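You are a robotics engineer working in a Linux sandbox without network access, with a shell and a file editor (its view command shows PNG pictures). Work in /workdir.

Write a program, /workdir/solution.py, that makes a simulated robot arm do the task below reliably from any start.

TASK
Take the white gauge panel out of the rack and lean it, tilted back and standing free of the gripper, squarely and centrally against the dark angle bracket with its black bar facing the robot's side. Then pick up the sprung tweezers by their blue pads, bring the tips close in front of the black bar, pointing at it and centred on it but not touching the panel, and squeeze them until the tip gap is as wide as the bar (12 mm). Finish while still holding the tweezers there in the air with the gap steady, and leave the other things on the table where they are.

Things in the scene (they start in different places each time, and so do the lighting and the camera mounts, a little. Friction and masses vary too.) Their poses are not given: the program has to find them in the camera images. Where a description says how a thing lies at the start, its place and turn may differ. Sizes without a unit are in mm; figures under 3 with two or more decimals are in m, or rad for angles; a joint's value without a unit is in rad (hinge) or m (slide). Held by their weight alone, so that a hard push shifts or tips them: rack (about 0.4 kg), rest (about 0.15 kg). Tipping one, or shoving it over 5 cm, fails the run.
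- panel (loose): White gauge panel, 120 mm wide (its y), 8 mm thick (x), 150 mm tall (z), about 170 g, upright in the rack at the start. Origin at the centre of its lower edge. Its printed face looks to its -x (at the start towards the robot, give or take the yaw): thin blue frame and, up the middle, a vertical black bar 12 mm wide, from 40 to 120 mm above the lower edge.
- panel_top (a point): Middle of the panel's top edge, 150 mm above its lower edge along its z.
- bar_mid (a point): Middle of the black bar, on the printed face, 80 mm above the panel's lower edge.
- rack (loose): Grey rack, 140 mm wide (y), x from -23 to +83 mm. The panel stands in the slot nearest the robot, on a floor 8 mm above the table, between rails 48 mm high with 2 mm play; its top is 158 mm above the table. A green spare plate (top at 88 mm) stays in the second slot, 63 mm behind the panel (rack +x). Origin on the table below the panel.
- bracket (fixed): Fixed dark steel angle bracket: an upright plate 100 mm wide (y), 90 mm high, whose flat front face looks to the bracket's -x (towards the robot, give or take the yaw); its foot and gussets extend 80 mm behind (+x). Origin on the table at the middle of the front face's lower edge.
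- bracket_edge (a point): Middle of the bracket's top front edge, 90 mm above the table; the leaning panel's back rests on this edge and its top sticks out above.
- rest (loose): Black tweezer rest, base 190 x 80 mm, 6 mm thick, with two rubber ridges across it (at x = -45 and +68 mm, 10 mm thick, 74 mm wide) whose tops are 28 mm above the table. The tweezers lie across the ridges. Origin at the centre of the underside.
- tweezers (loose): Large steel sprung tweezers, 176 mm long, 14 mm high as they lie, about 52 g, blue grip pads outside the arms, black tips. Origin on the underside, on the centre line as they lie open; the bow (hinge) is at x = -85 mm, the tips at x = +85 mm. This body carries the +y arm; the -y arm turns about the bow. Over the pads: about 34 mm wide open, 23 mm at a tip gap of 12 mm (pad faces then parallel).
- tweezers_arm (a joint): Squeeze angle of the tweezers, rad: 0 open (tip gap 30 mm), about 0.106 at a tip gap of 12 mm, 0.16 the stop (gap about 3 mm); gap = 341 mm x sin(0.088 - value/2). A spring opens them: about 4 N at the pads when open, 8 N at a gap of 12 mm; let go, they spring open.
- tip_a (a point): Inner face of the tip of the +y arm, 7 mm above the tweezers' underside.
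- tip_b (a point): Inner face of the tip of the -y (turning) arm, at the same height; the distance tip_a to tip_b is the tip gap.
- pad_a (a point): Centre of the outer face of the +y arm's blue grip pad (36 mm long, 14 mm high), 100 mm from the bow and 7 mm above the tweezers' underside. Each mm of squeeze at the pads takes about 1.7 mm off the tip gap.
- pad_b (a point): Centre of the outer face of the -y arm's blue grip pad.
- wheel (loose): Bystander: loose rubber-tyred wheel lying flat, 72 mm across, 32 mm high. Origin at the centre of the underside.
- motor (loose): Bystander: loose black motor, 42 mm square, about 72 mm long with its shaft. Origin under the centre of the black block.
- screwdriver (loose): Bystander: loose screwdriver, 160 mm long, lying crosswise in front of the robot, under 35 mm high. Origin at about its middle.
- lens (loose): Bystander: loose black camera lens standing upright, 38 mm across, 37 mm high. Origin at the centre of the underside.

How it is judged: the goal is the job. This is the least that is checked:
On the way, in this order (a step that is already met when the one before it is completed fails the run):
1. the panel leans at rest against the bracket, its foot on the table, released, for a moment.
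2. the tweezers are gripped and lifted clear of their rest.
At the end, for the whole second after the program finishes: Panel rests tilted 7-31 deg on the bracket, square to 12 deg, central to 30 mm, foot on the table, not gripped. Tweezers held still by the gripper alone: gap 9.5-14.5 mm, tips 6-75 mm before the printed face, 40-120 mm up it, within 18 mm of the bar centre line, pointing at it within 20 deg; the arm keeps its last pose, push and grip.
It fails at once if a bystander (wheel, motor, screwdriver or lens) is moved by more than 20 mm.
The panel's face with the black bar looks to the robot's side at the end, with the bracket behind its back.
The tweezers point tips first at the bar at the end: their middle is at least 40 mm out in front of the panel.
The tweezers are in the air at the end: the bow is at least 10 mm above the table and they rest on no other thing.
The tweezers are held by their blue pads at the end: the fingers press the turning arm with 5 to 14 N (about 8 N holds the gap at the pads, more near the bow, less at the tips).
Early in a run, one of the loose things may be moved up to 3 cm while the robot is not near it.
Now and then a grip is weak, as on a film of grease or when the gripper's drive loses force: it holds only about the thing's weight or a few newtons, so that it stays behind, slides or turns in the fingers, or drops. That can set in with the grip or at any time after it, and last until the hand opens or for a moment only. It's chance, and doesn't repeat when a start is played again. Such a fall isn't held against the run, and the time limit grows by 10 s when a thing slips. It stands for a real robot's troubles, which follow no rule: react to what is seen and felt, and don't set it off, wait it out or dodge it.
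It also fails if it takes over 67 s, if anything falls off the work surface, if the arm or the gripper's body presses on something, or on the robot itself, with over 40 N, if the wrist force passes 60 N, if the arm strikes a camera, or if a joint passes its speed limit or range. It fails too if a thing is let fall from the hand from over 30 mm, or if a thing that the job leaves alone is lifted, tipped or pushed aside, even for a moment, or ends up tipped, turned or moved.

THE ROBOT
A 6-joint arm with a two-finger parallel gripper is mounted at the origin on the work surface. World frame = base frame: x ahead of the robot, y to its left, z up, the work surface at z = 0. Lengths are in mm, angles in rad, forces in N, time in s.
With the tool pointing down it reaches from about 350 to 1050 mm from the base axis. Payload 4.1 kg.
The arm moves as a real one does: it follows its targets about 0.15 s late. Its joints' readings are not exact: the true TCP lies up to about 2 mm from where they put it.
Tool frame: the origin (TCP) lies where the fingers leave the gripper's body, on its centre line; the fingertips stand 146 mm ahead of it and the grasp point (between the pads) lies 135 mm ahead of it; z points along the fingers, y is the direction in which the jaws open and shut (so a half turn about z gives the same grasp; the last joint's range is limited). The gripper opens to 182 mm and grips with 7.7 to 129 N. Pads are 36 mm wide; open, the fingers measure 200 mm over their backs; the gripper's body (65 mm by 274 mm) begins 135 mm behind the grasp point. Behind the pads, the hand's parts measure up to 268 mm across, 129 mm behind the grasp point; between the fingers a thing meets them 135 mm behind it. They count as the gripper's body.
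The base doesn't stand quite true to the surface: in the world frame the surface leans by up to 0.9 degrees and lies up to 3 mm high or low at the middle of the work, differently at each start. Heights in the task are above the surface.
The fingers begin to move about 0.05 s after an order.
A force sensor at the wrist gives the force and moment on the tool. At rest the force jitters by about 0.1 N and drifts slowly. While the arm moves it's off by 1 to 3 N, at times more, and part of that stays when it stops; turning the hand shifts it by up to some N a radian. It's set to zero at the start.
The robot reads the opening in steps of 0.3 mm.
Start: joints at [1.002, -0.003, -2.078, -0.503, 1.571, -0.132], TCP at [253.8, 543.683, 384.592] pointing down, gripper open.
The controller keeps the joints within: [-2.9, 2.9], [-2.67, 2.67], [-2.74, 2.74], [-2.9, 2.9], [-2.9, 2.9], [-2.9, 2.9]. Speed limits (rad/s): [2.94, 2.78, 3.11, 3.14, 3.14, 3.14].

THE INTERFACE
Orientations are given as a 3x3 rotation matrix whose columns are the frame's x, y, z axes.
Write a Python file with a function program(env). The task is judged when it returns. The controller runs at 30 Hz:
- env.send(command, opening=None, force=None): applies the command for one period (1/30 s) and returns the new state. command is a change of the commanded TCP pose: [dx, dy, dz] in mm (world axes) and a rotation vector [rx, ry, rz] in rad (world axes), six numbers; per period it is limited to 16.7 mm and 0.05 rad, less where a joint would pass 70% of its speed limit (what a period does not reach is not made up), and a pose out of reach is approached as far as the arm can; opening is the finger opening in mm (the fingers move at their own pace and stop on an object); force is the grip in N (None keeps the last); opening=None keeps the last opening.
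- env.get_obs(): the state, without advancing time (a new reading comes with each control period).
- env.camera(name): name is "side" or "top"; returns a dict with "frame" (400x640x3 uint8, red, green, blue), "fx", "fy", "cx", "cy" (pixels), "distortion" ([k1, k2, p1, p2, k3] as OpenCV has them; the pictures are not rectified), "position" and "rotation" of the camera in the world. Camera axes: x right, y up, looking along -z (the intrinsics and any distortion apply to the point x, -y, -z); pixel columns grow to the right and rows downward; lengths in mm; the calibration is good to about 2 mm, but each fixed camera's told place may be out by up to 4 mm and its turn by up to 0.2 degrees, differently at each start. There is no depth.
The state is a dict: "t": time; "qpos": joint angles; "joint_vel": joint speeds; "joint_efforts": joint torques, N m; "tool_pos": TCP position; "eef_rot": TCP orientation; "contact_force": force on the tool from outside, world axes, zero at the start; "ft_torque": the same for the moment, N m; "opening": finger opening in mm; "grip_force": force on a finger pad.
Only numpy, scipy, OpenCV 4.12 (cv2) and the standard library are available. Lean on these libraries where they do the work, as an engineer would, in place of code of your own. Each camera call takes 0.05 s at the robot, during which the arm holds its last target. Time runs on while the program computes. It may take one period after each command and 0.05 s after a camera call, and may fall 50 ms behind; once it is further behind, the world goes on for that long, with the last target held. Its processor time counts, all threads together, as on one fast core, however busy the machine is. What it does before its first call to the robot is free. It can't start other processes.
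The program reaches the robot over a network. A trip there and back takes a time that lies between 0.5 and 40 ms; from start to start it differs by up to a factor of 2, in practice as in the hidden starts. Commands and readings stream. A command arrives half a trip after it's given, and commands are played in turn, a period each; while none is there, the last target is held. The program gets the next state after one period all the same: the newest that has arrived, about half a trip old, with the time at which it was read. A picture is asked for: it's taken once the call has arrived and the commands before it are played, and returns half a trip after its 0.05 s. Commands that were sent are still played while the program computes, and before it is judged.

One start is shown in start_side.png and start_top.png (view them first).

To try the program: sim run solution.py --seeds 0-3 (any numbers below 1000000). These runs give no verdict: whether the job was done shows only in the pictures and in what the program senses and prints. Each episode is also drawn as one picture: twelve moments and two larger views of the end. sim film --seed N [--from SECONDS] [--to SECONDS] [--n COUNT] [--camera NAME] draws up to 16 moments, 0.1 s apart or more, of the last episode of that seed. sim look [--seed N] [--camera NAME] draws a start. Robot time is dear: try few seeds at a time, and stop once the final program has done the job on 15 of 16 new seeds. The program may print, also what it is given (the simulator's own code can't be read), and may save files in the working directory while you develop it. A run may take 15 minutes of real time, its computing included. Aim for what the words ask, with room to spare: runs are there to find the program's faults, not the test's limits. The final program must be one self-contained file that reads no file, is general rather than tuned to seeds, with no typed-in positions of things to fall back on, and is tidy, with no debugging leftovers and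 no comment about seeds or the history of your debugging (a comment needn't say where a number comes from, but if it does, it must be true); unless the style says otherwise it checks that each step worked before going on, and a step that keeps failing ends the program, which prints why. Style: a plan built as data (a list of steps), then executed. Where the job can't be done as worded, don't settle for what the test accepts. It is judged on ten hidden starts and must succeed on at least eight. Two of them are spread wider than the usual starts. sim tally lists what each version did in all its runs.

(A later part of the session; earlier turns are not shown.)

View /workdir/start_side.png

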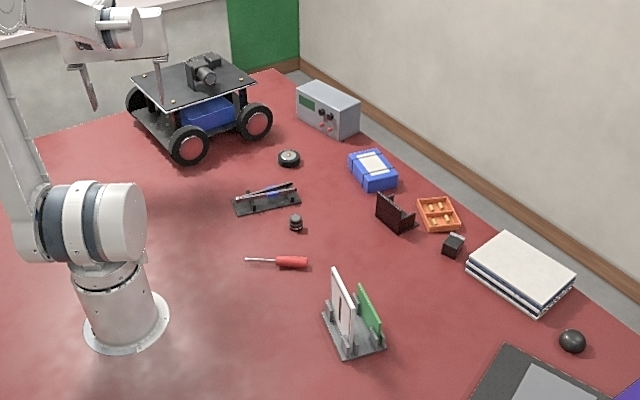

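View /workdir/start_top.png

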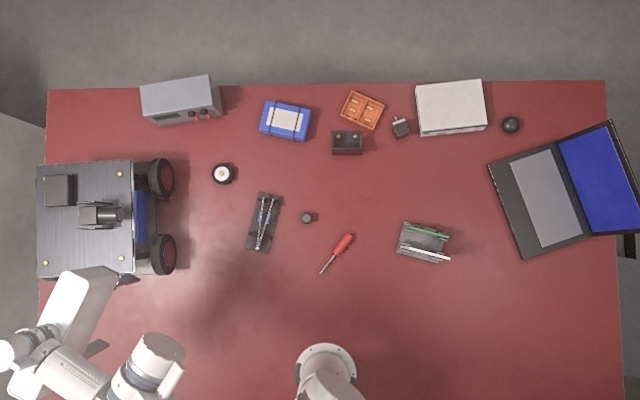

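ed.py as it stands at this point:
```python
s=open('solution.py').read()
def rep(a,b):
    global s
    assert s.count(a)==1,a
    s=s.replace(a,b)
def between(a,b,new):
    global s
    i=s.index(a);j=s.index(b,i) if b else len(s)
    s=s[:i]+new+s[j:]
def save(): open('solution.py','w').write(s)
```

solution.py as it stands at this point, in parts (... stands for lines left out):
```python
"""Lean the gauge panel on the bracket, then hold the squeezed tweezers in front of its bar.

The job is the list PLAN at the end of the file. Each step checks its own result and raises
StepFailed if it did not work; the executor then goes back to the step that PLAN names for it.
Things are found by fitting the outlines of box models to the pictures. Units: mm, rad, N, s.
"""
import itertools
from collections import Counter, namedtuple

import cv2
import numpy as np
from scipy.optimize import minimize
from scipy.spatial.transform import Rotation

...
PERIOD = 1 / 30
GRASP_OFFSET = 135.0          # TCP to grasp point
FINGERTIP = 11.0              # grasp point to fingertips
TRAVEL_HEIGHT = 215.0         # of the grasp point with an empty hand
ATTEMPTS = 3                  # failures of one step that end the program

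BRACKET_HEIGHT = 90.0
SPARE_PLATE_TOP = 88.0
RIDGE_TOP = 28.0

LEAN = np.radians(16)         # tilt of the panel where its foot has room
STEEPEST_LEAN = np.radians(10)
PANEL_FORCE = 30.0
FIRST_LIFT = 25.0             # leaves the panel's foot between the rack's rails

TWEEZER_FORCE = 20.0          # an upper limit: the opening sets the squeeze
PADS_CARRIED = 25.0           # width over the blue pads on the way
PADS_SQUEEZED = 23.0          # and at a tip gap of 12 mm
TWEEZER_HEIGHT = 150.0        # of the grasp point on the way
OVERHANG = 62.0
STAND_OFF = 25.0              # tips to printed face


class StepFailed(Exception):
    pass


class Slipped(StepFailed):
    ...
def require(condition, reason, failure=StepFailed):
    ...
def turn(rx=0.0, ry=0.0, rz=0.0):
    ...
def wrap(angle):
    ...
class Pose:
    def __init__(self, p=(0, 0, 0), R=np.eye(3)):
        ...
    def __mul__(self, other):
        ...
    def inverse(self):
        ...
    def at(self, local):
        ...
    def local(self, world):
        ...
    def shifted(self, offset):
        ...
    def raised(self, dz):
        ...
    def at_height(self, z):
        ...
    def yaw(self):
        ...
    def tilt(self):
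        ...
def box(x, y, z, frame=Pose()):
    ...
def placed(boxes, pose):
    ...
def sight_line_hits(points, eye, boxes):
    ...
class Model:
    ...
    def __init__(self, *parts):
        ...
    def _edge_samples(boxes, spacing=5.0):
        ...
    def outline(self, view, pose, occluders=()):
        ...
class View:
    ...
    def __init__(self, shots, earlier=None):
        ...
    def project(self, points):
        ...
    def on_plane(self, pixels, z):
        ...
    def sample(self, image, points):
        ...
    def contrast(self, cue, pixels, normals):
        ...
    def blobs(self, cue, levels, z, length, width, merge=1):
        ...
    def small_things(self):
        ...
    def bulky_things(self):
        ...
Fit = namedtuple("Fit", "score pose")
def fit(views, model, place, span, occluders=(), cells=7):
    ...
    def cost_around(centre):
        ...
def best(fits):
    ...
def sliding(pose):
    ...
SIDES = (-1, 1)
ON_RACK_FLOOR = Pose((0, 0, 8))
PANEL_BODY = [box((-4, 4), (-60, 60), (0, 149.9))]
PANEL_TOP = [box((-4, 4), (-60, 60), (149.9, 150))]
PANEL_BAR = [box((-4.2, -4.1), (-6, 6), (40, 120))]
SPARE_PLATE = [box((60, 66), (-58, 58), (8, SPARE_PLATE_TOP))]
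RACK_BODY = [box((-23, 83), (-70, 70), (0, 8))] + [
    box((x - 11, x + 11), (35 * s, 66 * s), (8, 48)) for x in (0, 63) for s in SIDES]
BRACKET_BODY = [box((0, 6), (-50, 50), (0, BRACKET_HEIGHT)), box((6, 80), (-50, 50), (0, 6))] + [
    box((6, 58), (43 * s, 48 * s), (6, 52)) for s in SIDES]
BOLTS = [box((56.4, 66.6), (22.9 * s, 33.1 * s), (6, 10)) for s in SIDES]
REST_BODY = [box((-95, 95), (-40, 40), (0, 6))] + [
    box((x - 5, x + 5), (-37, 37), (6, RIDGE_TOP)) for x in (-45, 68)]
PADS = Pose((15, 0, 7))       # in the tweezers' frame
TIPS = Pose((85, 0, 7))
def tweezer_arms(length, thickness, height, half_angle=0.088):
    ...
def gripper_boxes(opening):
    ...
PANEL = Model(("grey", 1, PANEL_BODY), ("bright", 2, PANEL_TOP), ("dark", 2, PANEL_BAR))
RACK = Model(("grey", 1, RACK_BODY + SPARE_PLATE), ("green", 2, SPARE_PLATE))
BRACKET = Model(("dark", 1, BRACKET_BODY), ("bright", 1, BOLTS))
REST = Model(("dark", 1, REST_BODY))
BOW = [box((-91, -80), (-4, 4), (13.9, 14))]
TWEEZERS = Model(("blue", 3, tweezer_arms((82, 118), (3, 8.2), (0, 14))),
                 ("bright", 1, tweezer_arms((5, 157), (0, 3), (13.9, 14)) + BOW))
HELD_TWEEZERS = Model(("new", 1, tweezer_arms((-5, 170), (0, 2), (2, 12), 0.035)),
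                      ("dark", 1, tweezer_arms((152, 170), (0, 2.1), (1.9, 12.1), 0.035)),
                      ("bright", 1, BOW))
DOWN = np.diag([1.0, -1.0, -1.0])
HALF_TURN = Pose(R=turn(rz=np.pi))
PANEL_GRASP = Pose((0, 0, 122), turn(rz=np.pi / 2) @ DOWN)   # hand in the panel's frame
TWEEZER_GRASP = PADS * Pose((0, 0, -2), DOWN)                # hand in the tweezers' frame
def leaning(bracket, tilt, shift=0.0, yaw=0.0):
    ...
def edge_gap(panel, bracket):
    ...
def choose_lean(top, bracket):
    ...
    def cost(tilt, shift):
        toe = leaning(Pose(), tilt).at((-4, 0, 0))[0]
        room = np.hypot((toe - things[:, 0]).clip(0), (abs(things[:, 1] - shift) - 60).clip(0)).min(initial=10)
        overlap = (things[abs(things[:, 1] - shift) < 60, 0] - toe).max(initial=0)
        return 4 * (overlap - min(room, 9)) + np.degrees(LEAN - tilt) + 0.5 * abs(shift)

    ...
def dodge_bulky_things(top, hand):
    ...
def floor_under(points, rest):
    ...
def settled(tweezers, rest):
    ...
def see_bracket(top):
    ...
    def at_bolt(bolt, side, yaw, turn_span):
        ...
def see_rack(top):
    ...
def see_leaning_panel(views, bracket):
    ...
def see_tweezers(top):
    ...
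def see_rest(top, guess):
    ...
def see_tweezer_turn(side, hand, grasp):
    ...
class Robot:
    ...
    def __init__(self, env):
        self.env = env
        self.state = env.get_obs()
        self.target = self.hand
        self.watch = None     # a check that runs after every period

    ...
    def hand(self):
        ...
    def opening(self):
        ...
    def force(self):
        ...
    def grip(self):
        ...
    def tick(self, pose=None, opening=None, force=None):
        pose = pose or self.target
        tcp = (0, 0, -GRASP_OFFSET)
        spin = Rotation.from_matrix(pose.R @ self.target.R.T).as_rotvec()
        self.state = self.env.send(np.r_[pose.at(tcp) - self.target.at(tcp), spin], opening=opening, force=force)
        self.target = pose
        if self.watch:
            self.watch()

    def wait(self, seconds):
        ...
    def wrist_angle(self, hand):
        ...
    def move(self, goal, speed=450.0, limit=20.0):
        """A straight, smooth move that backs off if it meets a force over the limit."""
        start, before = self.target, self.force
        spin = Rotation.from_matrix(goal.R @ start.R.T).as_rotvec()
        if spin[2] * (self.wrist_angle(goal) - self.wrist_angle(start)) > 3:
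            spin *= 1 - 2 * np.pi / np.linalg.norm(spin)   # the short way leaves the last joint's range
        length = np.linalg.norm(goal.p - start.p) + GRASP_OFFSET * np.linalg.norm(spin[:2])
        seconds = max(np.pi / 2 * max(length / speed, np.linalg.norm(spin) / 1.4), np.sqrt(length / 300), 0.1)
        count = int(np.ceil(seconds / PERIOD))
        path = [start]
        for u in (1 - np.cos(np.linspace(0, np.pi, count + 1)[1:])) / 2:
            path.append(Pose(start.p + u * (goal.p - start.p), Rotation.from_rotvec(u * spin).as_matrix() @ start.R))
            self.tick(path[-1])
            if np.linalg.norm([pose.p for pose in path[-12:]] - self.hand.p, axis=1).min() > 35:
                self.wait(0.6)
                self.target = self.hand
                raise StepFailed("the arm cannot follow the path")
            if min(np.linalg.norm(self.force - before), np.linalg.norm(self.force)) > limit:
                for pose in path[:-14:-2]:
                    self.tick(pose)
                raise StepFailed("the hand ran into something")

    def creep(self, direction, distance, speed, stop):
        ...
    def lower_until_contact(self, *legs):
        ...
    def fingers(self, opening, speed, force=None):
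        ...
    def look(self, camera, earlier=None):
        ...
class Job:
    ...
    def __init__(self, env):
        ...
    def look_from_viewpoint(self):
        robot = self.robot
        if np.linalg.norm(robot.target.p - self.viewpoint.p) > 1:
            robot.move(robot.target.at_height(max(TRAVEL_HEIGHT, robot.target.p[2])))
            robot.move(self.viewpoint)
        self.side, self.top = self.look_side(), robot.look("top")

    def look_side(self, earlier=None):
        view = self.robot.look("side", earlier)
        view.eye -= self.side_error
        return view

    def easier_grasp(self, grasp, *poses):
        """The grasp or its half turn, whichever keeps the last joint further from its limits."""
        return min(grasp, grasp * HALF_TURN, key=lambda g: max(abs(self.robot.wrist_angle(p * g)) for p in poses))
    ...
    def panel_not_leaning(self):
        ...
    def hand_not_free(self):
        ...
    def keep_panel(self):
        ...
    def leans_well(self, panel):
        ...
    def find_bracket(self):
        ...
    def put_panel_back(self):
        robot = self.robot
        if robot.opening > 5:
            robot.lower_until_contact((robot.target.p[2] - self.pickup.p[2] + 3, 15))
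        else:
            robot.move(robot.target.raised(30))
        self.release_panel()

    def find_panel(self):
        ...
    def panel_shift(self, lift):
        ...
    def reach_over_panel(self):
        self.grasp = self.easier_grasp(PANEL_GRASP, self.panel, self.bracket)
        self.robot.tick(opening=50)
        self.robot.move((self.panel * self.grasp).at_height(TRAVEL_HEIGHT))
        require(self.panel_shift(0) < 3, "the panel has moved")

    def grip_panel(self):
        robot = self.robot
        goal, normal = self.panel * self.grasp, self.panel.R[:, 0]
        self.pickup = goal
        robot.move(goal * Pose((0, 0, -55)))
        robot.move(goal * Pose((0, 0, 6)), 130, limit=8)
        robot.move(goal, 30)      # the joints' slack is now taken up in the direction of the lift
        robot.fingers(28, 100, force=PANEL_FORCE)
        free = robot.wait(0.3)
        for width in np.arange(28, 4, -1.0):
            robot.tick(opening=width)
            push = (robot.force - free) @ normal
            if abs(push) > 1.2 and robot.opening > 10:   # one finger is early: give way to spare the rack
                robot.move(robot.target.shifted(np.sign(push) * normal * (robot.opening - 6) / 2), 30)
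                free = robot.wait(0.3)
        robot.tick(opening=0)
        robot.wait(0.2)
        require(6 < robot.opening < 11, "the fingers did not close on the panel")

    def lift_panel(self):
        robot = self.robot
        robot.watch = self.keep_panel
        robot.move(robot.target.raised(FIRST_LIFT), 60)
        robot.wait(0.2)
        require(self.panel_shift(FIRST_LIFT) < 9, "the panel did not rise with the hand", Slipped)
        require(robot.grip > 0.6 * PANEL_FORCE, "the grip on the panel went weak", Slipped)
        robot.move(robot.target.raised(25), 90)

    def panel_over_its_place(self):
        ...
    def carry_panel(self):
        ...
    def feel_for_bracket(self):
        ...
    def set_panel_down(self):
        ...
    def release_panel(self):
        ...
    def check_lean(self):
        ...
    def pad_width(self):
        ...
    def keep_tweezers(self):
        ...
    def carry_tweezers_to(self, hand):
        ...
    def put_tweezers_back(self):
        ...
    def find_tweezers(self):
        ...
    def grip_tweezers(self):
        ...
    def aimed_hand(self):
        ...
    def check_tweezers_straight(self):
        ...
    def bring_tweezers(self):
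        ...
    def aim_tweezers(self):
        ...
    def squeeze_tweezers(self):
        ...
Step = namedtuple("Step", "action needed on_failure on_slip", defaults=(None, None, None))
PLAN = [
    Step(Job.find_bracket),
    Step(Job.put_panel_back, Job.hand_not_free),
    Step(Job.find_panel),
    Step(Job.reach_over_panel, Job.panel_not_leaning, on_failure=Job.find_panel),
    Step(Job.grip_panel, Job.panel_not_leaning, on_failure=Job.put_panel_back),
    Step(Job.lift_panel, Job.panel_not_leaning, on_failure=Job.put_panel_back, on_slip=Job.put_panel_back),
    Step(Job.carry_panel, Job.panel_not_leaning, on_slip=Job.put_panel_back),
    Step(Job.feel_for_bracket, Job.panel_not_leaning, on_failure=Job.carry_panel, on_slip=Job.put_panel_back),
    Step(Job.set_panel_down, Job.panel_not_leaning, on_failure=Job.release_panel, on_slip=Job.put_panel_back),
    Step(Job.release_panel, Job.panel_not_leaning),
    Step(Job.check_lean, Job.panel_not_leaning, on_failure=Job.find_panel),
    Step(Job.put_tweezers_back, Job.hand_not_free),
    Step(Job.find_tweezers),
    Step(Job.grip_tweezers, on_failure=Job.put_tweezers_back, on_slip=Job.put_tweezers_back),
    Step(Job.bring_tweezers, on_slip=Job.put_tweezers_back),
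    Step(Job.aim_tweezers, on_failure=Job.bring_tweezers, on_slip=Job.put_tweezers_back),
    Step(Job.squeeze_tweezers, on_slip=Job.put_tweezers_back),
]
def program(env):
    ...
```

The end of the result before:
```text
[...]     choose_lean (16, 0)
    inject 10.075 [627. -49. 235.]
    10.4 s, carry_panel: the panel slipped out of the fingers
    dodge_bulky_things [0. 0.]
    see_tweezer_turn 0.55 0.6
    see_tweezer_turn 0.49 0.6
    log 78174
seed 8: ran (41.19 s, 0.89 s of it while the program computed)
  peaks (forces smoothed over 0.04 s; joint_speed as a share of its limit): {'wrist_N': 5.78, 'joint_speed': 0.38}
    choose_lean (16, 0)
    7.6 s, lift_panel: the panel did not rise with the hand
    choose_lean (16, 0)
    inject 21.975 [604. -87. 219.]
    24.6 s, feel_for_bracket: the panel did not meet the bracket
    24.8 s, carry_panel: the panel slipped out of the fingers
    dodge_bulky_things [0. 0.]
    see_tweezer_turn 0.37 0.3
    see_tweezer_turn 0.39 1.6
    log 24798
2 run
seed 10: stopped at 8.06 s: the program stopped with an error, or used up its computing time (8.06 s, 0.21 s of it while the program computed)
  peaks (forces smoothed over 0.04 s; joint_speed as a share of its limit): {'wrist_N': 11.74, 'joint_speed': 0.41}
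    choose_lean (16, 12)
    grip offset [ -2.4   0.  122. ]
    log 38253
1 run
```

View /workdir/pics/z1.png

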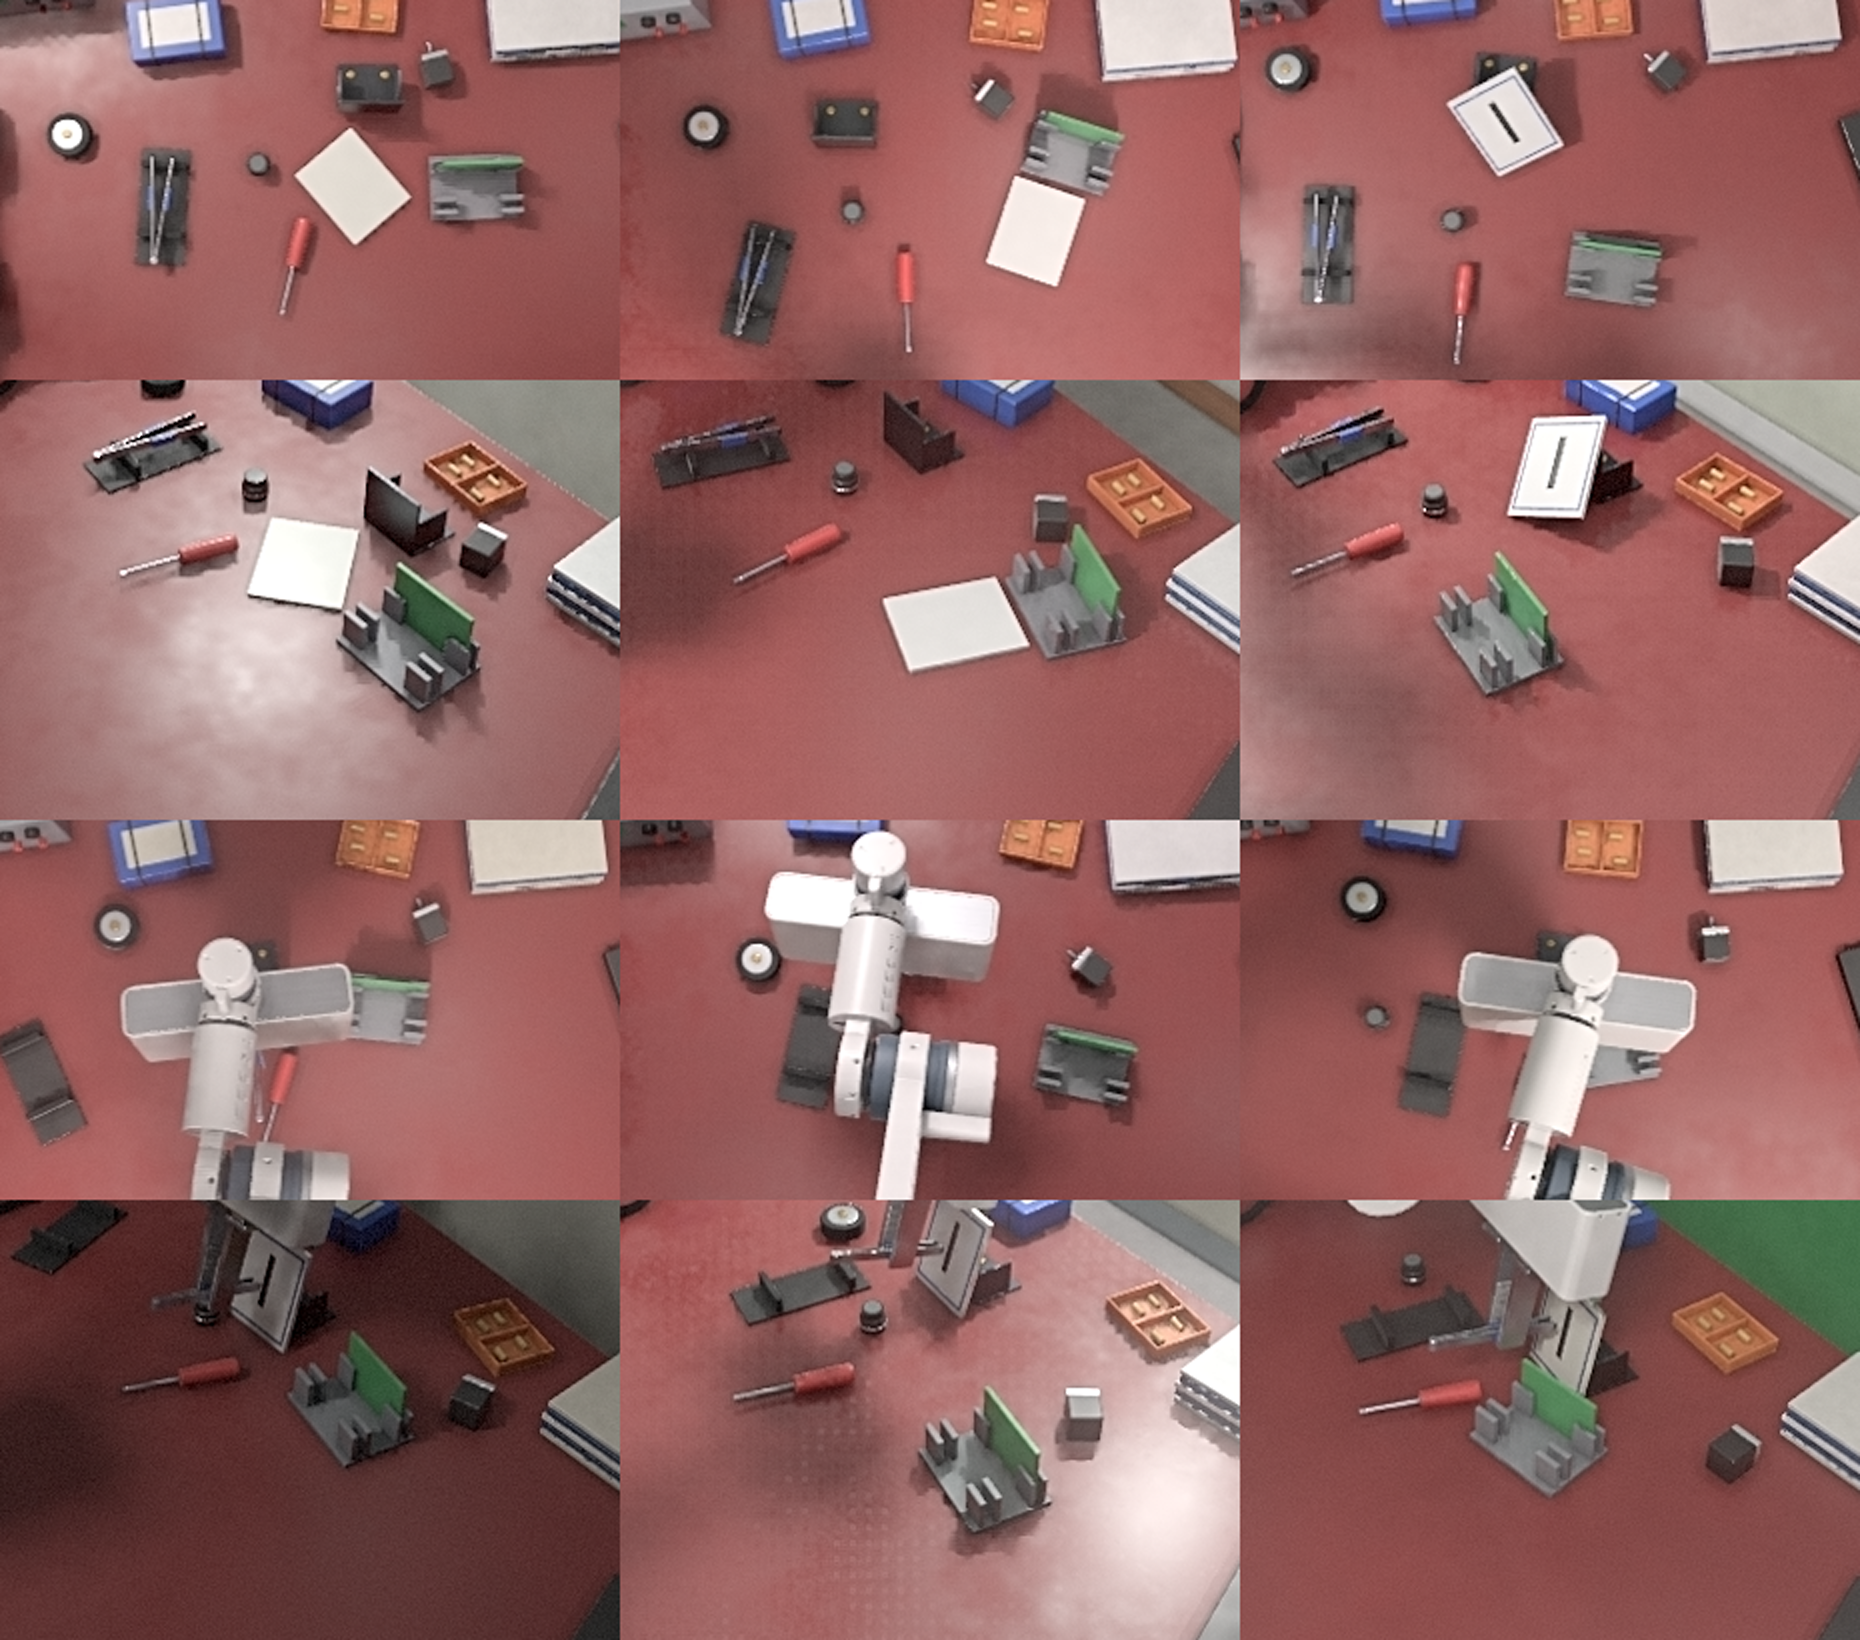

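```bash
cd /workdir; grep -A12 'seed 7: ran' oC | cut -c1-120; python3 - <<'E'
import pickle,numpy as np
np.set_printoptions(precision=1,suppress=True)
L,S=pickle.load(open('data/run_78174.pkl','rb'))
for o,*_ in L:
    if np.linalg.norm(o['contact_force'])>12: print('%.2f'%o['t'],o['tool_pos'],o['contact_force'],round(o['opening'],1),round(o['grip_force'],1))
E
sim film --seed 7 --from 17 --to 24 --n 8
```

```text
seed 7: ran (47.78 s, 1.02 s of it while the program computed)
  peaks (forces smoothed over 0.04 s; joint_speed as a share of its limit): {'wrist_N': 43.35, 'joint_speed': 0.44}
  printed:
    choose_lean (16, 0)
    inject 10.075 [627. -49. 235.]
    10.4 s, carry_panel: the panel slipped out of the fingers
    lean 0.58 tilt 32.2 yaw 3.7 y -37.9
    lean 0.63 tilt 15.7 yaw -0.7 y -1.4
    dodge_bulky_things [0. 0.]
    see_tweezer_turn 0.55 0.6
    see_tweezer_turn 0.49 0.6
    Done: the panel leans at 16 deg, and the tweezers' pads are held 23.0 mm wide with 8.1 N.
    log 78174
21.23 [759.1 -11.9 219.1] [11.5 -0.9 -7.4] 15.7 5.8
21.52 [761.8 -12.2 219.8] [-7.7  0.4 11.3] 14.1 6.2
21.56 [762.1 -12.2 219.3] [-10.8   0.8  15.9] 14.1 9.0
21.59 [762.4 -12.2 218.9] [-11.9   0.4  20.6] 14.1 11.0
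21.62 [762.7 -12.3 218.8] [-13.2   1.1  24.1] 14.1 12.8
21.66 [762.9 -12.3 218.8] [-12.9   1.4  23.6] 14.1 12.6
21.69 [763.1 -12.3 218.9] [-12.4   1.2  22.9] 14.4 12.0
21.73 [763.2 -12.3 218.9] [-11.2   0.7  21.6] 14.1 11.3
21.76 [763.3 -12.3 219. ] [-11.5   1.2  20.8] 14.1 11.2
21.79 [763.3 -12.3 219. ] [-11.5   1.1  21.1] 14.1 11.3
21.82 [763.3 -12.3 219. ] [-11.8   1.1  21.4] 14.1 11.5
21.86 [763.3 -12.3 219. ] [-14.9   1.3  25.2] 14.1 14.1
21.89 [763.1 -12.3 219. ] [-18.9   1.1  32. ] 13.4 19.8
21.93 [762.9 -12.3 218.9] [-19.5   0.9  34.8] 13.1 19.8
21.96 [762.8 -12.3 218.9] [-20.5   0.6  36.5] 12.8 21.0
21.99 [762.7 -12.3 218.9] [-21.1   0.7  37.4] 12.5 21.5
22.02 [762.7 -12.3 218.9] [-21.4   0.8  37.9] 12.5 21.9
22.06 [762.7 -12.3 218.9] [-21.5   0.6  37.8] 12.5 22.1
22.09 [762.7 -12.3 218.9] [-21.6   0.6  37.9] 12.5 22.2
22.12 [762.7 -12.3 218.9] [-21.2   0.4  34.5] 12.5 21.2
22.16 [762.7 -12.3 219. ] [-21.9   0.1  26.2] 12.5 19.1
22.19 [762.7 -12.3 219.1] [-22.6   0.4  21.3] 12.5 18.2
22.23 [762.7 -12.3 219.2] [-23.2   0.7  19.9] 12.5 18.2
22.26 [762.7 -12.3 219.3] [-23.1   0.6  20. ] 12.5 18.4
22.29 [762.7 -12.3 219.3] [-23.4   0.3  20. ] 12.5 18.5
22.32 [762.7 -12.3 219.3] [-23.4   0.3  20. ] 12.5 18.5
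22.36 [762.7 -12.3 219.3] [-23.3   0.4  19.8] 12.5 18.5
22.39 [762.7 -12.3 219.3] [-23.6   0.5  20.1] 12.5 18.5
22.43 [762.7 -12.3 219.3] [-23.1   0.3  20.1] 12.5 18.5
22.46 [762.6 -12.3 219.3] [-27.6   0.2  24.3] 12.5 23.3
22.49 [762.4 -12.3 219.3] [-30.3   0.3  28.3] 11.8 27.3
22.52 [762.1 -12.2 219.3] [-29.8  -0.4  30.1] 11.2 25.8
22.56 [762.  -12.2 219.3] [-29.3  -0.4  29.3] 10.8 25.8
22.59 [761.8 -12.2 219.3] [-25.4  -0.9  25.7] 10.8 22.2
22.62 [761.6 -12.2 219.4] [-19.3  -1.5  19.9] 10.5 16.5
22.66 [761.3 -12.2 219.5] [-11.7  -2.2  12.7] 10.5 10.3
23.56 [759.3 -11.9 220.8] [-0.2 -1.5 12.1] 8.9 32.0
23.59 [759.3 -11.9 220.8] [-0.2 -1.5 11.9] 8.9 31.9
23.66 [759.3 -11.9 220.8] [-0.3 -1.5 12. ] 8.9 31.9
23.69 [759.3 -11.9 220.8] [-0.2 -1.4 11.9] 8.9 31.9
23.73 [759.3 -11.9 220.8] [-0.2 -1.6 12.3] 8.9 31.9
23.76 [759.3 -11.9 220.8] [-0.2 -1.3 12. ] 8.9 31.9
23.82 [759.3 -11.9 220.8] [-0.3 -1.3 12.1] 8.9 31.9
23.89 [759.3 -11.9 220.8] [-0.1 -1.5 12. ] 8.9 31.9
23.96 [759.3 -11.9 220.8] [-0.3 -1.5 11.9] 8.9 31.9
24.02 [759.3 -11.9 220.8] [-0.4 -1.5 12.2] 8.9 31.9
24.06 [759.3 -11.9 220.8] [-0.1 -1.4 12. ] 8.9 31.9
picture: /workdir/pics/part_2_7.png
```

```bash
cd /workdir; python3 - <<'E'
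from ed import rep,between,save
rep("from collections import Counter, namedtuple","from collections import Counter, deque, namedtuple")
rep('''        self.watch = None     # a check''','''        self.recent = deque(maxlen=14)   # the latest commanded positions
        self.watch = None     # a check''')
rep('''        self.target = pose
''','''        self.target = pose
        self.recent.append(pose.p)
''')
rep("np.linalg.norm([pose.p for pose in path[-12:]] - self.hand.p, axis=1)","np.linalg.norm(np.array(self.recent) - self.hand.p, axis=1)")
rep('''        self.grasp = self.easier_grasp(PANEL_GRASP, self.panel, self.bracket)
''','''        above_edge = BRACKET_HEIGHT / np.cos(self.panel.tilt) + FINGERTIP + 15   # matters on the bracket
        grasp = PANEL_GRASP.at_height(max(PANEL_GRASP.p[2], above_edge))
        self.grasp = self.easier_grasp(grasp, self.panel, self.bracket)
''')
rep("robot.fingers(28, 100, force=PANEL_FORCE)","robot.fingers(28, 100, force=GENTLE_FORCE)")
rep('''(robot.opening - 6) / 2), 30)
                free = robot.wait(0.3)
        robot.tick(opening=0)
''','''(robot.opening - 6) / 2), 30)
                robot.wait(0.3)
        robot.tick(opening=0, force=PANEL_FORCE)
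''')
rep("PANEL_FORCE = 30.0\n","GENTLE_FORCE = 10.0\nPANEL_FORCE = 30.0\n")
rep("+ 0.5 * abs(shift)","+ 0.7 * abs(shift)")
rep("OVERHANG = 62.0\n","OVERHANG = 62.0               # see dodge_bulky_things\n")
rep('''        return view
''','''        return view
''')
rep('''    def look_side(self, earlier=None):
''','''    def look_side(self, earlier=None):
        """A side view, shifted to agree with the top camera at the bracket."""
''')
rep('''        if robot.opening > 5:
            robot.lower''','''        robot.wait(0.2)
        if robot.opening > 5:
            robot.lower''')
save()
E
awk 'length>120{print FILENAME": "FNR": "length}' solution.py; sed -n '/^class Robot/,$p' solution.py
```

```text
class Robot:
    """Moves the hand: the tool frame carried forward to the grasp point."""

    def __init__(self, env):
        self.env = env
        self.state = env.get_obs()
        self.target = self.hand
        self.recent = deque(maxlen=14)   # the latest commanded positions
        self.watch = None     # a check that runs after every period

    @property
    def hand(self):
        return Pose(self.state["tool_pos"], np.array(self.state["eef_rot"])) * Pose((0, 0, GRASP_OFFSET))

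    @property
    def opening(self):
        return self.state["opening"]

    @property
    def force(self):
        return np.array(self.state["contact_force"])

    @property
    def grip(self):
        return self.state["grip_force"]

    def tick(self, pose=None, opening=None, force=None):
        pose = pose or self.target
        tcp = (0, 0, -GRASP_OFFSET)
        spin = Rotation.from_matrix(pose.R @ self.target.R.T).as_rotvec()
        self.state = self.env.send(np.r_[pose.at(tcp) - self.target.at(tcp), spin], opening=opening, force=force)
        self.target = pose
        self.recent.append(pose.p)
        if self.watch:
            self.watch()

    def wait(self, seconds):
        """Holds still, and returns the wrist force at the end."""
        forces = []
        for _ in range(round(seconds / PERIOD)):
            self.tick()
            forces.append(self.force)
        return np.mean(forces[-4:], axis=0)

    def wrist_angle(self, hand):
        """Roughly the last joint's angle at a pose of the hand."""
        return wrap(np.arctan2(hand.p[1], hand.p[0]) - np.arctan2(hand.R[1, 0], hand.R[0, 0]) - 0.15)

    def move(self, goal, speed=450.0, limit=20.0):
        """A straight, smooth move that backs off if it meets a force over the limit."""
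        start, before = self.target, self.force
        spin = Rotation.from_matrix(goal.R @ start.R.T).as_rotvec()
        if spin[2] * (self.wrist_angle(goal) - self.wrist_angle(start)) > 3:
            spin *= 1 - 2 * np.pi / np.linalg.norm(spin)   # the short way leaves the last joint's range
        length = np.linalg.norm(goal.p - start.p) + GRASP_OFFSET * np.linalg.norm(spin[:2])
        seconds = max(np.pi / 2 * max(length / speed, np.linalg.norm(spin) / 1.4), np.sqrt(length / 300), 0.1)
        count = int(np.ceil(seconds / PERIOD))
        path = [start]
        for u in (1 - np.cos(np.linspace(0, np.pi, count + 1)[1:])) / 2:
            path.append(Pose(start.p + u * (goal.p - start.p), Rotation.from_rotvec(u * spin).as_matrix() @ start.R))
            self.tick(path[-1])
            if np.linalg.norm(np.array(self.recent) - self.hand.p, axis=1).min() > 35:
                self.wait(0.6)
                self.target = self.hand
                raise StepFailed("the arm cannot follow the path")
            if min(np.linalg.norm(self.force - before), np.linalg.norm(self.force)) > limit:
                for pose in path[:-14:-2]:
                    self.tick(pose)
                raise StepFailed("the hand ran into something")

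    def creep(self, direction, distance, speed, stop):
        """Moves slowly until stop() holds, and returns where the hand was then (None if never)."""
        step = np.array(direction, float) * speed * PERIOD
        for _ in range(int(distance / (speed * PERIOD))):
            if stop():
                stopped = self.hand
                self.tick(self.target.shifted(-5 * step))   # take back the arm's lag
                return stopped
            self.tick(self.target.shifted(step))
        return None

    def lower_until_contact(self, *legs):
        """Creeps down the legs (distance, speed) until something pushes up, and says whether it did."""
        hanging = self.wait(0.3)[2]
        return any(self.creep((0, 0, -1), distance, speed, lambda: self.force[2] - hanging > 2.5)
                   for distance, speed in legs)

    def fingers(self, opening, speed, force=None):
        count = int(abs(opening - self.opening) / (speed * PERIOD)) + 1
        for width in np.linspace(self.opening, opening, count + 1)[1:]:
            self.tick(opening=width, force=force)

    def look(self, camera, earlier=None):
        return View([self.env.camera(camera) for _ in range(2)], earlier)


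# ---------------------------------------------------------------- the steps

class Job:
    """The steps, and what they have found out so far."""

    def __init__(self, env):
        self.robot = Robot(env)
        self.viewpoint = Pose(self.robot.hand.p, DOWN)   # clear of both cameras' view of the work
        self.top = self.side = None   # the latest views with the arm out of the way
        self.side_error = np.zeros(3)  # where the side camera sees the bracket, less where the top one does
        self.bracket = self.rack = self.panel = self.rest = self.tweezers = None
        self.panel_seen = None        # the panel before the grip, as the side camera alone places it
        self.panel_leans = False
        self.lean = None              # the chosen (tilt, shift)
        self.grasp = None             # the hand in the frame of the thing it holds
        self.pickup = None            # the hand where it closed on that thing
        self.pad_allowance = 0.0      # extra opening while a rolled hand holds the pads by their edges

    def look_from_viewpoint(self):
        robot = self.robot
        if np.linalg.norm(robot.target.p - self.viewpoint.p) > 1:
            robot.move(robot.target.at_height(max(TRAVEL_HEIGHT, robot.target.p[2])))
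            robot.move(self.viewpoint)
        self.side, self.top = self.look_side(), robot.look("top")

    def look_side(self, earlier=None):
        """A side view, shifted to agree with the top camera at the bracket."""
        view = self.robot.look("side", earlier)
        view.eye -= self.side_error
        return view

    def easier_grasp(self, grasp, *poses):
        """The grasp or its half turn, whichever keeps the last joint further from its limits."""
        return min(grasp, grasp * HALF_TURN, key=lambda g: max(abs(self.robot.wrist_angle(p * g)) for p in poses))

    # ------------------------------------------------------------ the panel

    def panel_not_leaning(self):
        return not self.panel_leans

    def hand_not_free(self):
        return self.pickup is not None

    def keep_panel(self):
        require(self.robot.opening > 5, "the panel slipped out of the fingers", Slipped)

    def leans_well(self, panel):
        seen = self.bracket.inverse() * panel
        return (8 < np.degrees(seen.tilt) < 25 and abs(np.degrees(seen.yaw)) < 6
                and abs(seen.p[1] - self.lean[1]) < 10 and abs(edge_gap(panel, self.bracket)) < 9)

    def find_bracket(self):
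        self.look_from_viewpoint()
        found = see_bracket(self.top)
        require(found.score > 0.22, "the bracket is not to be seen")
        self.bracket = found.pose
        self.side_error = fit([self.side], BRACKET, sliding(found.pose), (18, 18, 0.03), cells=9).pose.p - found.pose.p

    def put_panel_back(self):
        robot = self.robot
        robot.wait(0.2)
        if robot.opening > 5:
            robot.lower_until_contact((robot.target.p[2] - self.pickup.p[2] + 3, 15))
        else:
            robot.move(robot.target.raised(30))
        self.release_panel()

    def find_panel(self):
        """Finds the panel in the rack or, after a slip, on the bracket."""
        self.look_from_viewpoint()
        rack = see_rack(self.top)
        require(rack.score > 0.2, "the rack is not to be seen")
        self.rack = rack.pose
        rails = placed(RACK_BODY, self.rack)
        racked = fit([self.top], PANEL, sliding(self.rack * ON_RACK_FLOOR), (8, 16, 0.04), rails, cells=9)
        racked_side = fit([self.side], PANEL, sliding(racked.pose), (14, 14, 0.03), rails, cells=9)
        if min(racked.score, racked_side.score) > 0.33:
            self.panel, self.panel_seen = racked.pose, racked_side
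            self.lean = choose_lean(self.top, self.bracket)
            return
        found = see_leaning_panel([self.top, self.side], self.bracket)
        require(self.lean and found.score > 0.35, "the panel stands neither in the rack nor on the bracket")
        self.panel, self.panel_leans = found.pose, self.leans_well(found.pose)
        self.panel_seen = fit([self.side], PANEL, sliding(found.pose), (6, 6, 0.03))

    def panel_shift(self, lift):
        """How far the side camera sees the panel from where it should be after the lift."""
        expected = self.panel_seen.pose.raised(lift)
        hiding = placed(RACK_BODY, self.rack) + placed(gripper_boxes(self.robot.opening), self.robot.target)
        now = fit([self.look_side()], PANEL, lambda d: expected * Pose((d[0], 0, d[1])), (8, 10), hiding, cells=9)
        return np.linalg.norm(now.pose.p - expected.p) if now.score > 0.65 * self.panel_seen.score else np.inf

    def reach_over_panel(self):
        above_edge = BRACKET_HEIGHT / np.cos(self.panel.tilt) + FINGERTIP + 15   # matters on the bracket
        grasp = PANEL_GRASP.at_height(max(PANEL_GRASP.p[2], above_edge))
        self.grasp = self.easier_grasp(grasp, self.panel, self.bracket)
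        self.robot.tick(opening=50)
        self.robot.move((self.panel * self.grasp).at_height(TRAVEL_HEIGHT))
        require(self.panel_shift(0) < 3, "the panel has moved")

    def grip_panel(self):
        robot = self.robot
        goal, normal = self.panel * self.grasp, self.panel.R[:, 0]
        self.pickup = goal
        robot.move(goal * Pose((0, 0, -55)))
        robot.move(goal * Pose((0, 0, 6)), 130, limit=8)
        robot.move(goal, 30)      # the joints' slack is now taken up in the direction of the lift
        robot.fingers(28, 100, force=GENTLE_FORCE)
        free = robot.wait(0.3)
        for width in np.arange(28, 4, -1.0):
            robot.tick(opening=width)
            push = (robot.force - free) @ normal
            if abs(push) > 1.2 and robot.opening > 10:   # one finger is early: give way to spare the rack
                robot.move(robot.target.shifted(np.sign(push) * normal * (robot.opening - 6) / 2), 30)
                robot.wait(0.3)
        robot.tick(opening=0, force=PANEL_FORCE)
        robot.wait(0.2)
        require(6 < robot.opening < 11, "the fingers did not close on the panel")

    def lift_panel(self):
        robot = self.robot
        robot.watch = self.keep_panel
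        robot.move(robot.target.raised(FIRST_LIFT), 60)
        robot.wait(0.2)
        require(self.panel_shift(FIRST_LIFT) < 9, "the panel did not rise with the hand", Slipped)
        require(robot.grip > 0.6 * PANEL_FORCE, "the grip on the panel went weak", Slipped)
        robot.move(robot.target.raised(25), 90)

    def panel_over_its_place(self):
        """The panel a little steeper than it will lean, its foot high enough to clear the bystanders."""
        tilt, shift = self.lean
        steeper = Pose(R=turn(ry=-np.radians(3.5)))
        return (leaning(self.bracket, tilt, shift) * steeper).raised(50)

    def carry_panel(self):
        robot = self.robot
        robot.watch = self.keep_panel
        goal = (self.panel_over_its_place() * self.grasp).shifted(-5 * self.bracket.R[:, 0])
        height = self.grasp.p[2] + BRACKET_HEIGHT + 20
        robot.move(robot.target.at_height(height))
        robot.move(goal.at_height(height))
        robot.move(goal)

    def feel_for_bracket(self):
        """Touches the bracket's edge with the panel's back, which takes the camera's error out of the tilt."""
        robot = self.robot
        robot.watch = self.keep_panel
        ahead, sideways, _ = self.bracket.R.T
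        robot.wait(0.3)
        free = np.array(robot.state["ft_torque"])
        touch = robot.creep(ahead, 40, 18, lambda: (robot.state["ft_torque"] - free) @ sideways > 0.45)
        require(touch, "the panel did not meet the bracket")
        gap = edge_gap(touch * self.grasp.inverse(), self.bracket)
        require(abs(gap) < 16, "the panel met something other than the bracket")
        robot.move((self.panel_over_its_place() * self.grasp).shifted(-gap * ahead), 80)

    def set_panel_down(self):
        robot = self.robot
        robot.watch = self.keep_panel
        require(robot.lower_until_contact((38, 22), (26, 11)), "the panel's foot did not meet the table")
        robot.wait(0.15)

    def release_panel(self):
        robot = self.robot
        if robot.opening < 30:
            robot.fingers(30, 35)
        robot.fingers(64, 80)
        robot.move(robot.target * Pose((0, 0, -60)), 200)
        self.pickup = None

    def check_lean(self):
        self.look_from_viewpoint()
        found = see_leaning_panel([self.top, self.side], self.bracket)
        require(found.score > 0.35 and self.leans_well(found.pose), "the panel does not lean as it should")
        self.panel, self.panel_leans = found.pose, True

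    # ------------------------------------------------------------ the tweezers

    @property
    def pad_width(self):
        return self.robot.opening - self.pad_allowance

    def keep_tweezers(self):
        require(self.robot.grip > 2, "the tweezers slipped out of the fingers", Slipped)
        require(self.pad_width < PADS_CARRIED + 2.5, "the tweezers push the fingers open", Slipped)

    def carry_tweezers_to(self, hand):
        """Moves to above a pose, passing in front of the panel."""
        robot = self.robot
        robot.move(robot.target.at_height(TWEEZER_HEIGHT), 200)
        here, there = self.bracket.local([robot.target.p, hand.at_height(TWEEZER_HEIGHT).p])
        far, near = (here, there) if here[0] > there[0] else (there, here)
        if far[0] > near[0] + 10:
            robot.move(Pose(self.bracket.at((near[0], far[1], far[2])), robot.target.R))
        robot.move(hand.at_height(TWEEZER_HEIGHT), 350)

    def put_tweezers_back(self):
        """Lays them where they lay; if they hang bow down, along an arc about the bow."""
        robot = self.robot
        if robot.grip > 2 and np.linalg.norm(robot.target.p - self.pickup.p) > 3:
            _, angle = see_tweezer_turn(self.look_side(self.side), robot.hand, self.grasp)
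            droop = np.clip(-angle, 0, np.pi / 2)
            sunk = min(self.tweezers.p[2], 20.0)
            arc = [self.pickup.shifted(self.tweezers.R @ (100 * (np.cos(a) - 1), 0, max(100 * np.sin(a) - sunk, 0) + 3))
                   for a in np.linspace(droop, 0, 2 + int(droop / 0.4))]
            self.carry_tweezers_to(arc[0])
            robot.move(arc[0].raised(12), 150)
            for pose in arc:
                robot.move(pose, 100, limit=12)
            robot.wait(0.2)
        robot.fingers(50, 40)
        self.pickup = None

    def find_tweezers(self):
        self.look_from_viewpoint()
        found = see_tweezers(self.top)
        require(found.score > 0.27, "the tweezers are not to be seen")
        rest = see_rest(self.top, self.rest or found.pose)
        require(rest.score > 0.2, "the tweezer rest is not to be seen")
        self.rest = rest.pose
        seen, eye = found.pose, self.top.eye
        slide = (settled(seen, self.rest).p[2] - seen.p[2]) / (seen.p[2] - eye[2])   # along the line of sight
        guess = settled(seen.shifted(slide * (seen.p - eye)), self.rest)
        self.tweezers = fit([self.top], TWEEZERS, sliding(guess), (4, 3, 0.03), cells=5).pose

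    def grip_tweezers(self):
        robot = self.robot
        self.grasp = self.easier_grasp(TWEEZER_GRASP, self.tweezers, self.bracket)
        goal = self.tweezers * self.grasp
        sidestep, roll = dodge_bulky_things(self.top, goal)
        goal = (goal * Pose((0, sidestep, 0), turn(rx=roll))).raised(20 * abs(roll))
        self.pad_allowance = 14 * abs(np.sin(roll)) - PADS_SQUEEZED * (1 - np.cos(roll))
        fingertips = goal.at([(x, s * y, FINGERTIP) for x in (-18, 0, 18) for y in (12, 22, 32) for s in SIDES])
        floor = floor_under(fingertips, self.rest)
        headroom = (fingertips[:, 2] - floor).min()
        robot.tick(opening=52 + 2 * abs(sidestep), force=TWEEZER_FORCE)
        robot.move(goal.at_height(TRAVEL_HEIGHT))
        self.pickup = goal
        robot.move(goal.raised(35))
        if headroom > 8:
            robot.move(goal, 50, limit=6)
        else:                     # they lie low: feel for the surface and grip just above it
            robot.move(goal.raised(10 - headroom), 50, limit=6)
            require(robot.lower_until_contact((20, 3)), "the fingertips did not meet the table")
            robot.move(robot.target.raised(3))
            self.grasp = self.grasp.raised(3 - headroom)
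        self.pickup = robot.target
        robot.fingers(PADS_CARRIED + self.pad_allowance, 25)
        robot.wait(0.3)
        self.keep_tweezers()

    def aimed_hand(self):
        """The hand with the tips before the middle of the bar, or higher if the spare plate is below it."""
        bar = Pose(self.panel.at((-4, 0, 80)), turn(ry=min(self.panel.tilt, LEAN), rz=self.panel.yaw))
        hand = bar * Pose((-STAND_OFF, 0, 0)) * TIPS.inverse() * self.grasp
        plate = self.rack.at(np.linspace((63, -60, 0), (63, 60, 0), 13))
        if np.linalg.norm((plate - hand.p)[:, :2], axis=1).min() < 60:
            return hand.shifted(bar.R[:, 2] * max(SPARE_PLATE_TOP + 32 - hand.p[2], 0))
        return hand

    def check_tweezers_straight(self):
        self.robot.wait(0.25)
        score, angle = see_tweezer_turn(self.look_side(self.side), self.robot.hand, self.grasp)
        require(score > 0.2 and abs(angle) < np.radians(10), "the tweezers have turned in the fingers", Slipped)

    def bring_tweezers(self):
        self.robot.watch = self.keep_tweezers
        self.carry_tweezers_to(self.aimed_hand().shifted(-20 * self.bracket.R[:, 0]))
        self.check_tweezers_straight()

    def aim_tweezers(self):
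        self.robot.watch = self.keep_tweezers
        self.robot.move(self.aimed_hand(), 120, limit=8)

    def squeeze_tweezers(self):
        robot = self.robot
        robot.watch = self.keep_tweezers
        robot.fingers(PADS_SQUEEZED + self.pad_allowance - 0.2, 8)
        self.check_tweezers_straight()
        robot.wait(0.15)
        require(abs(self.pad_width - PADS_SQUEEZED) < 0.8 and 5.5 < robot.grip < 13,
                "the fingers do not hold the gap", Slipped)


# ---------------------------------------------------------------- the plan

# A step runs if its `needed` test is absent or true. When it fails the plan resumes at `on_slip`
# (the held thing slipped) or `on_failure` (anything else), or else at the step itself.
Step = namedtuple("Step", "action needed on_failure on_slip", defaults=(None, None, None))

PLAN = [
    Step(Job.find_bracket),
    Step(Job.put_panel_back, Job.hand_not_free),
    Step(Job.find_panel),
    Step(Job.reach_over_panel, Job.panel_not_leaning, on_failure=Job.find_panel),
    Step(Job.grip_panel, Job.panel_not_leaning, on_failure=Job.put_panel_back),
    Step(Job.lift_panel, Job.panel_not_leaning, on_failure=Job.put_panel_back, on_slip=Job.put_panel_back),
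    Step(Job.carry_panel, Job.panel_not_leaning, on_slip=Job.put_panel_back),
    Step(Job.feel_for_bracket, Job.panel_not_leaning, on_failure=Job.carry_panel, on_slip=Job.put_panel_back),
    Step(Job.set_panel_down, Job.panel_not_leaning, on_failure=Job.release_panel, on_slip=Job.put_panel_back),
    Step(Job.release_panel, Job.panel_not_leaning),
    Step(Job.check_lean, Job.panel_not_leaning, on_failure=Job.find_panel),
    Step(Job.put_tweezers_back, Job.hand_not_free),
    Step(Job.find_tweezers),
    Step(Job.grip_tweezers, on_failure=Job.put_tweezers_back, on_slip=Job.put_tweezers_back),
    Step(Job.bring_tweezers, on_slip=Job.put_tweezers_back),
    Step(Job.aim_tweezers, on_failure=Job.bring_tweezers, on_slip=Job.put_tweezers_back),
    Step(Job.squeeze_tweezers, on_slip=Job.put_tweezers_back),
]


def program(env):
    job, failures, index = Job(env), Counter(), 0
    actions = [step.action for step in PLAN]
    while index < len(PLAN):
        step = PLAN[index]
        job.robot.watch = None
        try:
            if step.needed is None or step.needed(job):
                step.action(job)
            index += 1
        except StepFailed as failure:
            print(f"{job.robot.state['t']:.1f} s, {step.action.__name__}: {failure}")
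            failures[index] += 1
            if failures[index] == ATTEMPTS:
                print(f"Giving up: {step.action.__name__} failed {ATTEMPTS} times ({failure}).")
                return
            resume = step.on_slip if isinstance(failure, Slipped) else step.on_failure
            index = actions.index(resume or step.action)
    print(f"Done: the panel leans at {np.degrees(job.panel.tilt):.0f} deg, and the tweezers' pads are held "
          f"{job.pad_width:.1f} mm wide with {job.robot.grip:.1f} N.")
```

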